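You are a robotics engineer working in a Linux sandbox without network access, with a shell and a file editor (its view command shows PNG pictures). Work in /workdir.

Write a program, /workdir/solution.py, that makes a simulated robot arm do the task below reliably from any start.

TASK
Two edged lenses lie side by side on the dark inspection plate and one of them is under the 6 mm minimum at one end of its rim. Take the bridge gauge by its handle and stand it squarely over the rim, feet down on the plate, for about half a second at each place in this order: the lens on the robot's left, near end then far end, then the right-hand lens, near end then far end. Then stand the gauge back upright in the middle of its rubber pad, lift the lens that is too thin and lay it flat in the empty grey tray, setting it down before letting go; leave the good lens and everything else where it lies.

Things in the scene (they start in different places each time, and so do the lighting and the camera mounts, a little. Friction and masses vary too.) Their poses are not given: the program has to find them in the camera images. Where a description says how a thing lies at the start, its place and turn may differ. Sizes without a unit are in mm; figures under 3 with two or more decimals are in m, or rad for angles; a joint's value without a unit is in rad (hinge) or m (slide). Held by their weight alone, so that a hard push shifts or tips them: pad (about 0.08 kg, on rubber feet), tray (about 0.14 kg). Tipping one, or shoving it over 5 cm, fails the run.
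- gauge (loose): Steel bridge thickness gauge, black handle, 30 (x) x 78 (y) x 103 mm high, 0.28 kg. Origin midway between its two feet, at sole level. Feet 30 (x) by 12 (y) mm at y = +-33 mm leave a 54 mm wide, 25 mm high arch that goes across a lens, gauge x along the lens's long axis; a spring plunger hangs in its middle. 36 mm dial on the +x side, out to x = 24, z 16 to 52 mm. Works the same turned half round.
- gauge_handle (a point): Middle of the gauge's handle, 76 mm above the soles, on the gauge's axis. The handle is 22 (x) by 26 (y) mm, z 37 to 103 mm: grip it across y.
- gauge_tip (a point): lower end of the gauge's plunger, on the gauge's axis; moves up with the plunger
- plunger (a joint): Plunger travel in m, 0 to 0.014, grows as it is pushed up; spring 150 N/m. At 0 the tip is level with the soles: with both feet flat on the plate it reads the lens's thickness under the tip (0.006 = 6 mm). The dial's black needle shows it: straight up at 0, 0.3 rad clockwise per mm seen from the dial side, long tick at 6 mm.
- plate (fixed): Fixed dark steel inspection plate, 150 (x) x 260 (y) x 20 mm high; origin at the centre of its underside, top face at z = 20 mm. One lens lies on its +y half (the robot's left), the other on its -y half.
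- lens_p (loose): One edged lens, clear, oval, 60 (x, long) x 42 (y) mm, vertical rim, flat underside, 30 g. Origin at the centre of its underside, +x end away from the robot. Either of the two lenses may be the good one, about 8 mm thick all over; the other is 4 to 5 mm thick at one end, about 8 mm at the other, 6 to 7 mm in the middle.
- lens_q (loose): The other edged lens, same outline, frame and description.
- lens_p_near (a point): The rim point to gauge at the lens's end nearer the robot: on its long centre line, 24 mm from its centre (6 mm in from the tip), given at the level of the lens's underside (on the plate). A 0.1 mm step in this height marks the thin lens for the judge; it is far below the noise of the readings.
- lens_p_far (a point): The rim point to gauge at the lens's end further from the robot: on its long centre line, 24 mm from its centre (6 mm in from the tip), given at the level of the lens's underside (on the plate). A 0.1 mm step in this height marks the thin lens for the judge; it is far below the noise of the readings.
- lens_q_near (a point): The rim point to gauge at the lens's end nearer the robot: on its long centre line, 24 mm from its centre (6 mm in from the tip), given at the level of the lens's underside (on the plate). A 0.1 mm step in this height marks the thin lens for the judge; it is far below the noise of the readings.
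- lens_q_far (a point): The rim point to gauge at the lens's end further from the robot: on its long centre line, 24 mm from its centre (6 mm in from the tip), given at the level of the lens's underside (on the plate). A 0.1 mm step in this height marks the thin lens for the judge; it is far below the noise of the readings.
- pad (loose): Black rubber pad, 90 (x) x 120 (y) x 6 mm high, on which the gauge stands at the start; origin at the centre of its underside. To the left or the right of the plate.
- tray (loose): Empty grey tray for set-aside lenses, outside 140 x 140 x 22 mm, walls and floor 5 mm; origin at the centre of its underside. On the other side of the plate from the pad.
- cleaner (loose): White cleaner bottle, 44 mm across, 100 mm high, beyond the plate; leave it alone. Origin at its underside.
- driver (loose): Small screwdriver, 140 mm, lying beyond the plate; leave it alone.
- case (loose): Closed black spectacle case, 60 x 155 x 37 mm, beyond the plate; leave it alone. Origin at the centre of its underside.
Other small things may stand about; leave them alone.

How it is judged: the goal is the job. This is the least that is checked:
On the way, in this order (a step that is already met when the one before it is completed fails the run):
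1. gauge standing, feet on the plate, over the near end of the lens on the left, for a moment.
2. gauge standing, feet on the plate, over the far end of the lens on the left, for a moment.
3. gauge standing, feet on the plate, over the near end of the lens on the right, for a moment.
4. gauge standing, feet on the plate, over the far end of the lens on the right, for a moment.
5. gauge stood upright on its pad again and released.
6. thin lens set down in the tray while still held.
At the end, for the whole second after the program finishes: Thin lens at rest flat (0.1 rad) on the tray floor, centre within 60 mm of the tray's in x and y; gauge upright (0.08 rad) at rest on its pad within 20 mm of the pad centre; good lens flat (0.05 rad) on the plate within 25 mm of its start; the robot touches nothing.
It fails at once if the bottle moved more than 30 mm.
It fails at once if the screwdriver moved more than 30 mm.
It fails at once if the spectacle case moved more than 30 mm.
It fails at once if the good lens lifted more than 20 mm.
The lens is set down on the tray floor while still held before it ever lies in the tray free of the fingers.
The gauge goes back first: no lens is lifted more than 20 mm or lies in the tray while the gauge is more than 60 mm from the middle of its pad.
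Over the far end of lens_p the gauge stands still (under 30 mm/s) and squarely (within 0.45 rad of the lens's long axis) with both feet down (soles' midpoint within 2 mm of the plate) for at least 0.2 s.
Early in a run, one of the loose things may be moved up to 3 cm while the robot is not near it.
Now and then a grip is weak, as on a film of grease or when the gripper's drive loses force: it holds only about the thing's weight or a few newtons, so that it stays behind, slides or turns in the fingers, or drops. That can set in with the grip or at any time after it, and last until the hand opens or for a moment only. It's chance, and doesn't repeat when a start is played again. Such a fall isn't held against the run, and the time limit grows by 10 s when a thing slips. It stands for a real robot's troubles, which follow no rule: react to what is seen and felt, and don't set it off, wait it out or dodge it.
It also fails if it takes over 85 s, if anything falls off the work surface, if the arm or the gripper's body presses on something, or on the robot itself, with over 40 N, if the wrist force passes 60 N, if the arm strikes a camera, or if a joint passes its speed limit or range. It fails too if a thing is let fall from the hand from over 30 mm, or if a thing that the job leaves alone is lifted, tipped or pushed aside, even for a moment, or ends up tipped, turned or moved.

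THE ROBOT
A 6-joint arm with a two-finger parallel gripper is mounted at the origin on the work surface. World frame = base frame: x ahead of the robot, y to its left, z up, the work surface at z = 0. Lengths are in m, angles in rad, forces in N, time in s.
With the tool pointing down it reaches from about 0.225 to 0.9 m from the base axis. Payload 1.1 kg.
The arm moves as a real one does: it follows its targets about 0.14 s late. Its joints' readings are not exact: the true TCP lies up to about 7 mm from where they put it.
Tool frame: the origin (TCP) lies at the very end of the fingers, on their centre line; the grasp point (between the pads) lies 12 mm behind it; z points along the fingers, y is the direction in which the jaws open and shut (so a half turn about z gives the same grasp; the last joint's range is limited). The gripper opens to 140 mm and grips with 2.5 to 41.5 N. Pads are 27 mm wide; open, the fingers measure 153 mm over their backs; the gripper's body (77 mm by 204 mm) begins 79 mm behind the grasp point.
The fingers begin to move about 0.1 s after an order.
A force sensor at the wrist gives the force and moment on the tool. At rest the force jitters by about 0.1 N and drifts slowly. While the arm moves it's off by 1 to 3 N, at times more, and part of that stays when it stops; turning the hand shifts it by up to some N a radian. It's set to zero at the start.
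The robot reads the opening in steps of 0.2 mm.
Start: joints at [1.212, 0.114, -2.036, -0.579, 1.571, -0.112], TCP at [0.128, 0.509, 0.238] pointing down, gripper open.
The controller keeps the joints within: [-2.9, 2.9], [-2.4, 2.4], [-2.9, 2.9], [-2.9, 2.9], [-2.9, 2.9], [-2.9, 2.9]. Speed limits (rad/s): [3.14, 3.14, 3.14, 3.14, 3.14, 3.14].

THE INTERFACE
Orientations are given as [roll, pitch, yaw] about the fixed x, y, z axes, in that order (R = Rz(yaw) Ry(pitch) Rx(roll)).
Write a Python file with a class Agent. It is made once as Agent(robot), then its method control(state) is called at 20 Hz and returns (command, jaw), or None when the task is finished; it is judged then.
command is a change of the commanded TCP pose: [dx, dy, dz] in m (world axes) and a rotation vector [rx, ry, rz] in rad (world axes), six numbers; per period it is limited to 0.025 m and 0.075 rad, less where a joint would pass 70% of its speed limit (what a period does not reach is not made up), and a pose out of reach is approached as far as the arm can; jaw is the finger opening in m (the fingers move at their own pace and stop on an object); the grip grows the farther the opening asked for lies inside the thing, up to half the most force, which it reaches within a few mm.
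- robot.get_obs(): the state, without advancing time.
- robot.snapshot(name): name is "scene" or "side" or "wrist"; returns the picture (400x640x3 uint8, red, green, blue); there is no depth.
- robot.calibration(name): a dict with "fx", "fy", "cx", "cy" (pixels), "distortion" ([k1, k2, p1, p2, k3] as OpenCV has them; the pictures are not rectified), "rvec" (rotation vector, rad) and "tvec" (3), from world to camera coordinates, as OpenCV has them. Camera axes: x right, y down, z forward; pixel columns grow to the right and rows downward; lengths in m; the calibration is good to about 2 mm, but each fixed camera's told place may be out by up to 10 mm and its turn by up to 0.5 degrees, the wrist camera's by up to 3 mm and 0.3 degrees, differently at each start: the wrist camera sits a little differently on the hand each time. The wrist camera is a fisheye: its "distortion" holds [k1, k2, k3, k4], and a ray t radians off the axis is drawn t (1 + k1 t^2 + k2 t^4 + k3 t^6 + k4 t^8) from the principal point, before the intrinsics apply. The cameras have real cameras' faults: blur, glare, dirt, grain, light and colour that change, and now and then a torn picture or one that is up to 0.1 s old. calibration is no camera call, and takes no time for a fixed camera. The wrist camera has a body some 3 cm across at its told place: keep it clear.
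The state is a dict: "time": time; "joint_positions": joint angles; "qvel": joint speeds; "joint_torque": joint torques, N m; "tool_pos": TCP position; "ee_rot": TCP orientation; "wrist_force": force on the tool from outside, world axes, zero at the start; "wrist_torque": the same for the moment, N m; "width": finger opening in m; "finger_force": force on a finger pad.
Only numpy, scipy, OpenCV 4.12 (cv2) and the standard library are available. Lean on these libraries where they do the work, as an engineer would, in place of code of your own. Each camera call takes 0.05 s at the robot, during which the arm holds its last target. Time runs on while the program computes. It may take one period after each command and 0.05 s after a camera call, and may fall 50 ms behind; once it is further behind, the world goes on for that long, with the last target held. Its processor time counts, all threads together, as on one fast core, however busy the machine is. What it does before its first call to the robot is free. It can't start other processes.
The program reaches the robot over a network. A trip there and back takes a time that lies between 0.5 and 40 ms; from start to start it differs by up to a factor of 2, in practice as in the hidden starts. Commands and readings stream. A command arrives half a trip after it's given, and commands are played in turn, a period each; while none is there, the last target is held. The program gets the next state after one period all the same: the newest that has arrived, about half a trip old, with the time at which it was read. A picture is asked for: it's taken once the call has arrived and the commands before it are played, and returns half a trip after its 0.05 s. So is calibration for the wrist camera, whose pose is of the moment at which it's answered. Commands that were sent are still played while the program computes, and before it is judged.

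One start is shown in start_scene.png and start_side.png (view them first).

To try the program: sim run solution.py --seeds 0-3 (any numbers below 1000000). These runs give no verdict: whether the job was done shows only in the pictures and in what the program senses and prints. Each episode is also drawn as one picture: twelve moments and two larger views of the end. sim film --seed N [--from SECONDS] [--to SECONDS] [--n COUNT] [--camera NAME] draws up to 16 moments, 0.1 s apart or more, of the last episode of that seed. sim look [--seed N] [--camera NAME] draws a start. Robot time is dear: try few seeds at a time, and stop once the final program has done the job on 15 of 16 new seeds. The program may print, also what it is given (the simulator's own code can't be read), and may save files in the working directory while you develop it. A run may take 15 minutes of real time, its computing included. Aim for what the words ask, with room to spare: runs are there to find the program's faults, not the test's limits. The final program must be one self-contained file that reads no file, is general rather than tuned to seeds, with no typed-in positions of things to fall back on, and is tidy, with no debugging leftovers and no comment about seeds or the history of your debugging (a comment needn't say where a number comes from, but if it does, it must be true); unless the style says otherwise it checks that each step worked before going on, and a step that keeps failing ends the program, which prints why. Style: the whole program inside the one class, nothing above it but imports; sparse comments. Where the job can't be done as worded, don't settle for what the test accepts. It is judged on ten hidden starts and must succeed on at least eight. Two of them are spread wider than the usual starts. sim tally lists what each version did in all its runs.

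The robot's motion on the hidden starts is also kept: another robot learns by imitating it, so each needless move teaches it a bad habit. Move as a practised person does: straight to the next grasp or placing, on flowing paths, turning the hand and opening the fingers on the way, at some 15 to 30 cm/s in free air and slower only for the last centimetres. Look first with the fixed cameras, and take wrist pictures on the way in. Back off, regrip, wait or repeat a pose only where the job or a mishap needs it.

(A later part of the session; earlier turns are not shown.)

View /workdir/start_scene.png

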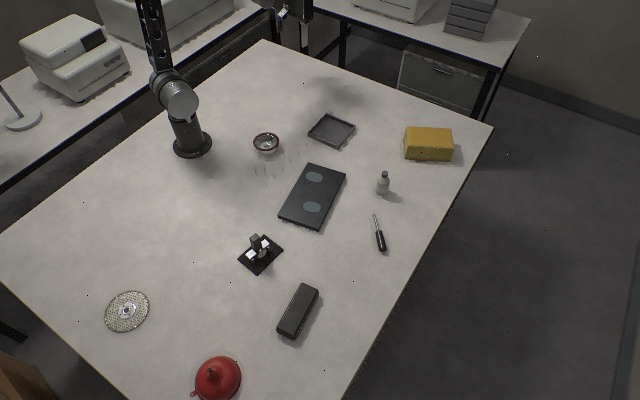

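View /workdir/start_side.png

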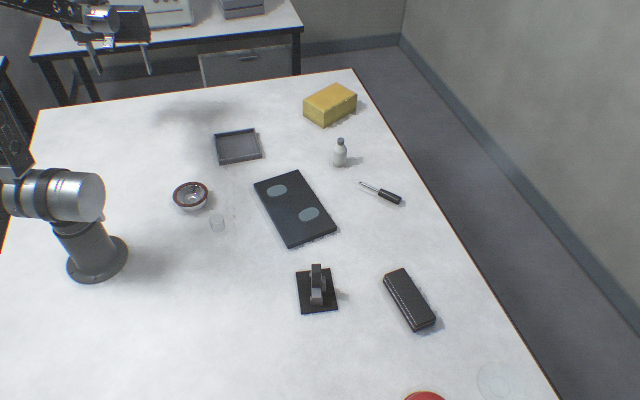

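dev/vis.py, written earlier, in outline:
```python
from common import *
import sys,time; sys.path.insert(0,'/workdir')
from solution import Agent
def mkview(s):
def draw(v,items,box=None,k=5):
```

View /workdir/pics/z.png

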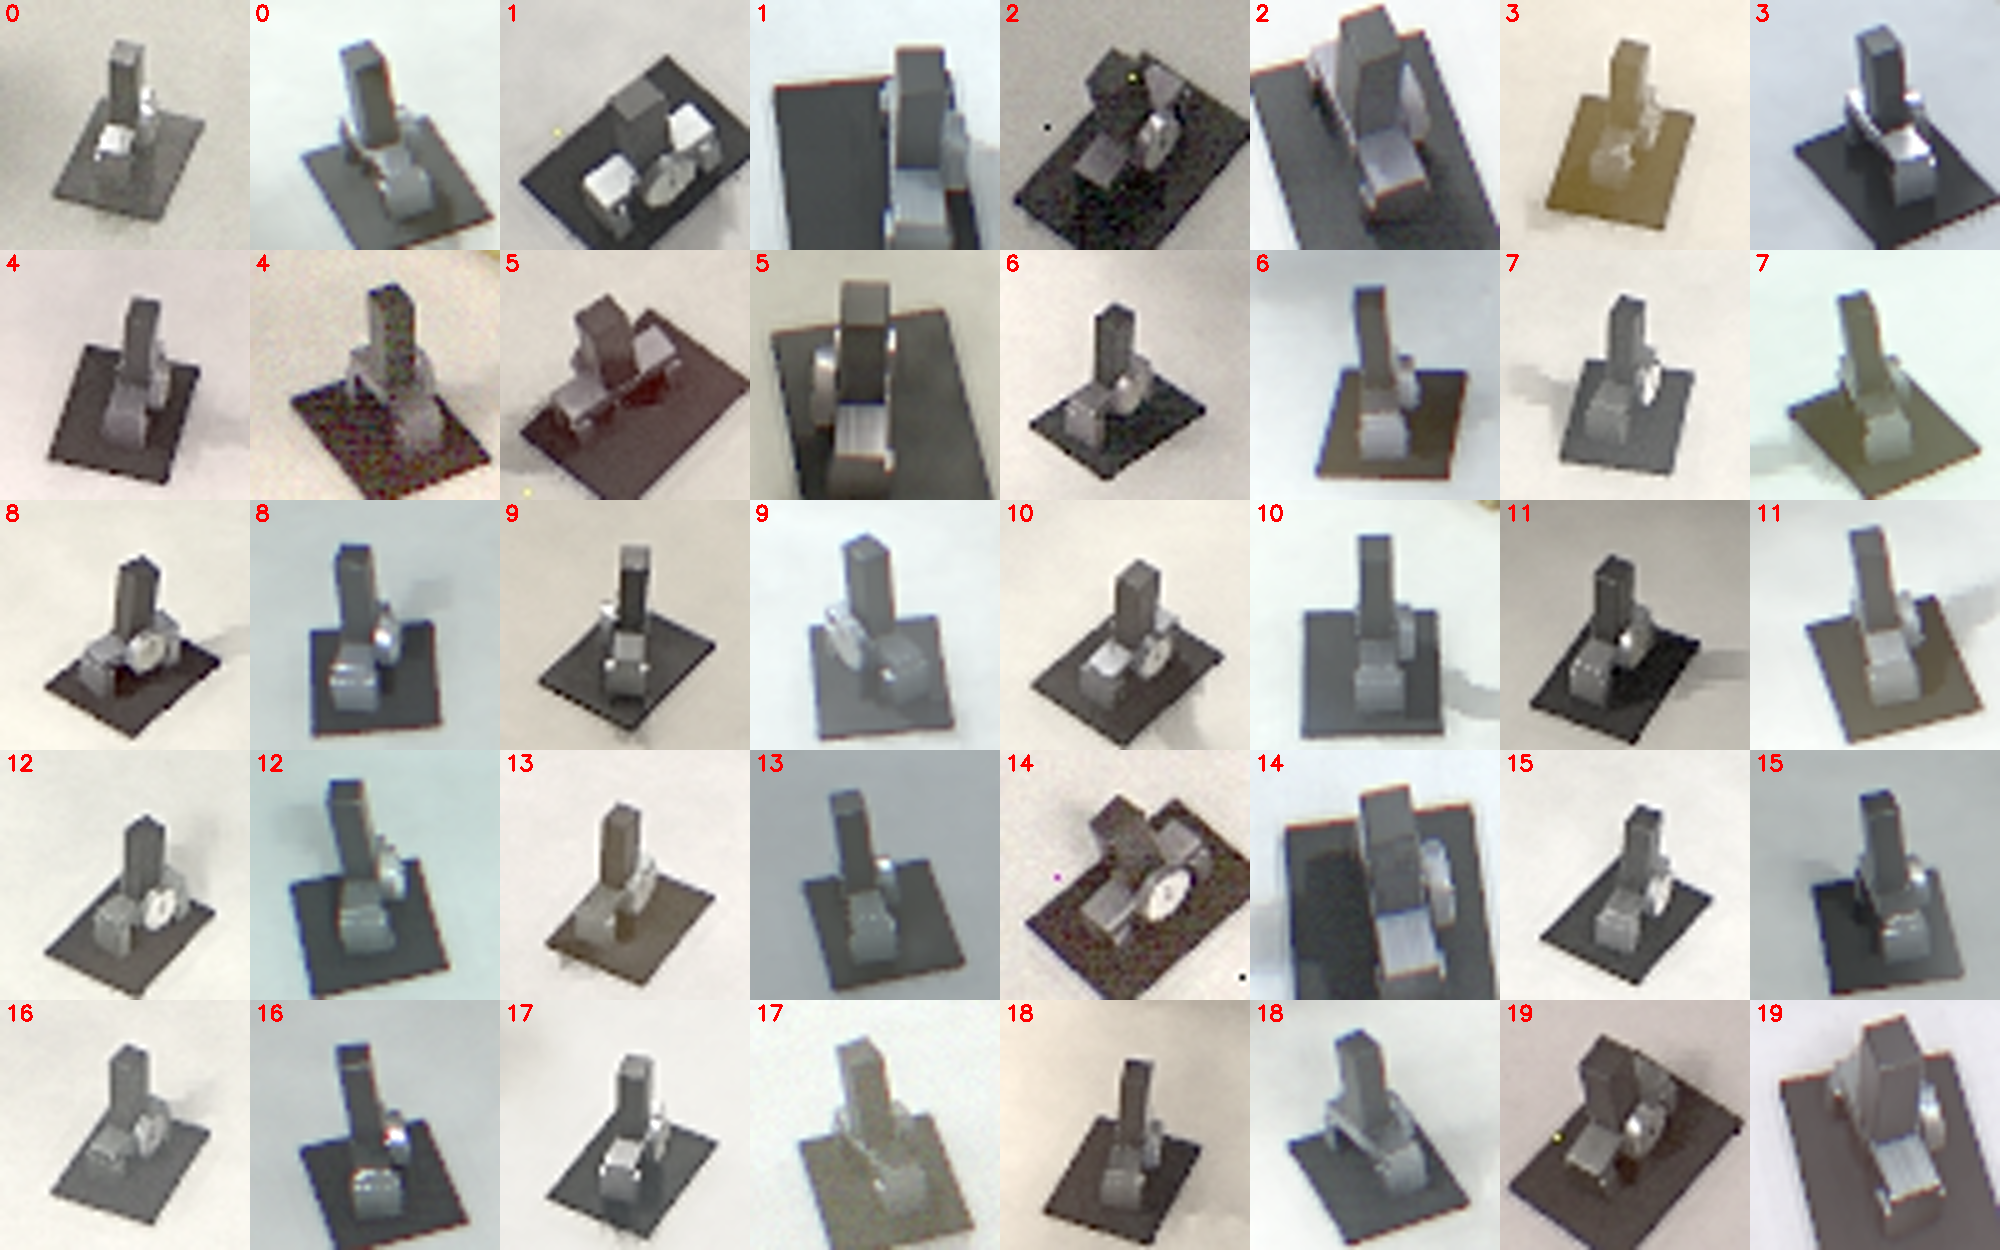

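```bash
cd /workdir; sim run dev/rec.py --seeds 0-1
```

```text
seed 0: ran (26.84 s, 0.29 s of it while the program computed)
  peaks (forces smoothed over 0.04 s; joint_speed as a share of its limit): {'wrist_N': 23.87, 'joint_speed': 0.37}
  printed:
    gauge [0.383  0.3269 0.0058] 0.8756476683937824 [0.3906 0.327  0.0017] 0.9855072463768116
    held True [  1.4  -0.8   3.4   0.1  -1.2 -10.1] 0.8297872340425532 [0.3856 0.3273 0.0106] (np.float64(-9.251858538542972e-16), np.float32(0.5434203))
       inhand [-0.5 -0.   0.5  0.  22.4 -1.2] 0.79
    plate [0.5141 0.0835 0.0016] 1.0
    lens [  2.3  -4.5   0.   -0.    0.  139.1] 1.0
       inhand [  0.3   0.2  -0.6  -0.1 -16.1  -0. ] 0.8
    station 0 -1 True [  0.8   1.6   2.5   1.3 -20.3   0.1] (np.float64(6.999999999999993), np.float32(0.43196774)) 6.6583
      lens 0 [ 0.5 -1.1  0.  -0.  -0.  -4.3] 1.0
      lens 1 [ -2.1  -5.5  -0.    0.   -0.  -41.5] 1.0
       inhand [-0.6  0.3 -0.6  0.1 -5.4 -0.4] 0.85
    station 0 1 True [ 0.   1.4 -0.4  1.5 -9.5 -0.5] (np.float64(3.399999999999996), np.float32(0.39109707)) 8.5917
      lens 0 [ 4. -4.  0.  0.  0. -0.] 0.0
      lens 1 [ 0.2  0.2  0.   0.   0.  16. ] 0.9791666666666666
       inhand [-0.2  0.  -0.7 -0.1  2.4  1.2] 0.84
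    station 1 -1 True [ 1.2  0.2 -1.7 -1.7 -2.4  1.5] (np.float64(7.499999999999993), np.float32(0.53699875)) 11.2167
      lens 0 [-0.7 -1.7  0.   0.   0.  50.2] 1.0
      lens 1 [-0.  -2.6  0.  -0.   0.  -7.3] 0.9705882352941176
       inhand [  0.1  -0.2  -1.    0.2 -11.5   0.7] 0.83
    station 1 1 True [  1.3   0.3  -0.6  -0.7 -16.2   0.7] (np.float64(7.699999999999993), np.float32(0.54035854)) 13.0917
      lens 0 [-0.3  0.8  0.   0.   0.  33.8] 0.9791666666666666
      lens 1 [ 4.  2.  0.  0.  0. -0.] 0.0
       inhand [  1.2   0.1   0.3   0.1 -24.7  -0.8] 0.91
    pad [ 0.8 -0.4  0.9 -0.  -0.  -3. ] 0.9836065573770492
    home True [ 1.5  1.1  1.9  1.  -5.2  0. ]
    [[np.float64(6.999999999999993), np.float64(3.399999999999996)], [np.float64(7.499999999999993), np.float64(7.699999999999993)]]
    pick [-2.3  1.5 -0.  -0.  -0.  -5.8] 1.0
    touch True -0.0001418466958741718
    closed True 0.040788
    tray [ 14.1 -19.9  -0.8   0.    0.    3.4] 0.92
    touch True 0.011361409738498512
    /workdir/data/r_1799220673_9408.pkl
seed 1: ran (27.51 s, 0.3 s of it while the program computed)
  peaks (forces smoothed over 0.04 s; joint_speed as a share of its limit): {'wrist_N': 28.86, 'joint_speed': 0.23}
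  printed:
    gauge [ 0.5743 -0.2977  0.0096] 0.9086294416243654 [ 0.5597 -0.2886  0.0017] 1.0
    held True [ 0.5  1.9  0.2  0.3 -8.7 -0.2] 0.9558823529411765 [ 0.5764 -0.296   0.0114] (np.float64(-9.251858538542972e-16), np.float32(0.44259644))
       inhand [ -1.8  -0.4  -4.3   0.  -32.1   0.3] 0.64
    plate [0.6116 0.018  0.0023] 1.0
    lens [-5.4 -0.6  0.   0.   0.  26.6] 0.9302325581395349
       inhand [ -1.   -0.2  -5.    0.1 -30.5  -0.1] 0.65
    station 0 -1 True [  2.1  -0.8   9.3  -2.  -38.2  -0.1] (np.float64(-0.9000000000000001), np.float32(0.8522177)) 8.5083
      lens 0 [  2.9   2.   -0.   -0.    0.  -61.8] 0.7777777777777778
      lens 1 [  1.1   4.8  -0.    0.    0.  114.9] 0.6041666666666666
       inhand [-0.2 -0.6  0.8  0.1  9.3 -0.4] 0.63
    station 0 1 True [ 1.  -0.2  1.1 -0.6  4.6 -0.3] (np.float64(-0.8000000000000002), np.float32(1.1932411)) 10.425
      lens 0 [-2.  4.  0.  0.  0. -0.] 0.0
      lens 1 [ 3.9 -0.2 -0.   0.   0.   6.5] 0.6666666666666666
       inhand [-2.3 -0.6 -0.7  0.1 28.4  1. ] 0.67
    station 1 -1 True [-2.6  0.8  4.2  1.3 28.3  1.6] (np.float64(-0.9000000000000001), np.float32(0.9325304)) 12.2917
      lens 0 [  0.3  -6.8  -0.   -0.   -0.  -78.5] 0.5625
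      lens 1 [ -4.5  -3.4  -0.   -0.    0.  -55.4] 0.6764705882352942
       inhand [-2.1  0.  -1.9 -0.  18.6  0.1] 0.69
    station 1 1 False [-1.5  0.7 -5.7 -0.2 16.   0.3] (np.float64(-1.0), np.float32(1.1134775)) 14.3083
      lens 0 [ 2.   0.6 -0.  -0.   0.   1.3] 0.6458333333333334
      lens 1 [-2.  4.  0.  0.  0. -0.] 0.0
       inhand [ 1.4 -0.3 -0.4  0.  -8.2  0.1] 0.53
    pad [ 0.5  1.6  1.1 -0.  -0.  12.6] 0.9833333333333333
    home True [  4.7  -0.4  13.7  -3.3 -13.4  -0.9]
    [[np.float64(-0.9000000000000001), np.float64(-0.8000000000000002)], [np.float64(-0.9000000000000001), np.float64(-1.0)]]
    pick [  -3.5    0.9   -0.     0.    -0.  -108.1] 0.6578947368421053
    touch False -0.00586169273189921
    closed False 0.030095999999999998
    tray [ 19.8  -6.7   3.7  -0.    0.  -13. ] 1.0
    touch True 0.006104944305947407
    /workdir/data/r_1799220673_9407.pkl
seed 0 drawn, picture: /workdir/pics/film_24_0.png
seed 1 drawn, picture: /workdir/pics/film_24_1.png
2 run
```

```bash
cd /workdir/dev; cat > show.py <<'E'
from vis import *
def loadrun(f):
    if not f.endswith('.pkl'): f=glob.glob('/workdir/data/r_*%s.pkl'%f)[-1]
    return pickle.load(open(f,'rb'))
def views(d,ids=None,k=3,box=(220,90,220,200),nc=3,name='z.png',dots=True):
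    ims=[]
    for i,v in enumerate(d['views']):
        if ids is not None and i not in ids: continue
        v=dict(v);v['screens']=v['screens'][:1]
        im=draw(v,[(f[1],f[3]) for f in d['fits'] if f[0]==i and dots],box,k)
        cv2.putText(im,'%d t=%.1f'%(i,v['t']),(5,20),0,.7,(255,255,0),2);ims.append(im)
    save(name,grid(ims,nc))
def plot(d,t0=0,t1=99,name='p.png'):
    L=[l for l in d['log'] if t0<=l[0]['time']<=t1]
    t=np.array([l[0]['time'] for l in L]);P=np.array([l[0]['tool_pos'] for l in L]);C=np.array([l[1][:3,3] for l in L])
    rows=[('z',np.c_[P[:,2],C[:,2]].clip(0,.15)),('speed',np.r_[0,np.linalg.norm(np.diff(P,axis=0),axis=1)/np.maximum(np.diff(t),1e-3)][:,None]),('F',np.array([l[0]['wrist_force'] for l in L]).clip(-8,12)),
      ('M',np.array([l[0]['wrist_torque'] for l in L]).clip(-1.5,1.5)),('w/ff',np.array([[l[0]['width']*1000,l[0]['finger_force']] for l in L]).clip(0,80))]
    ims=[];W=1900;H=260
    for n,Y in rows:
        im=np.full((H,W,3),255,np.uint8);lo,hi=Y.min(),Y.max()+1e-9
        X=((t-t[0])/(t[-1]-t[0])*(W-70)+60).astype(int);f=lambda y:(H-10-(y-lo)/(hi-lo)*(H-20)).astype(int)
        for s in range(int(t[0])+1,int(t[-1])+1):
            x=int((s-t[0])/(t[-1]-t[0])*(W-70)+60);cv2.line(im,(x,0),(x,H),(220,)*3);cv2.putText(im,str(s),(x,H-2),0,.4,(0,0,0))
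        for y in np.linspace(lo,hi,6): cv2.line(im,(50,int(f(y))),(W,int(f(y))),(220,)*3);cv2.putText(im,'%.3f'%y,(0,int(f(y))+4),0,.4,(0,0,0))
        for j in range(Y.shape[1]): cv2.polylines(im,[np.c_[X,f(Y[:,j])].astype(np.int32)],False,[(255,0,0),(0,160,0),(0,0,255)][j],1,cv2.LINE_AA)
        cv2.putText(im,n,(70,15),0,.6,(0,0,0));ims.append(im)
    save(name,np.vstack(ims))
E
python3 -c "
from show import *
d=loadrun('9408');views(d,range(9));plot(d)
views(loadrun('9407'),range(9),name='z2.png')"
```

View /workdir/pics/z.png

View /workdir/pics/z2.png

View /workdir/pics/p.png

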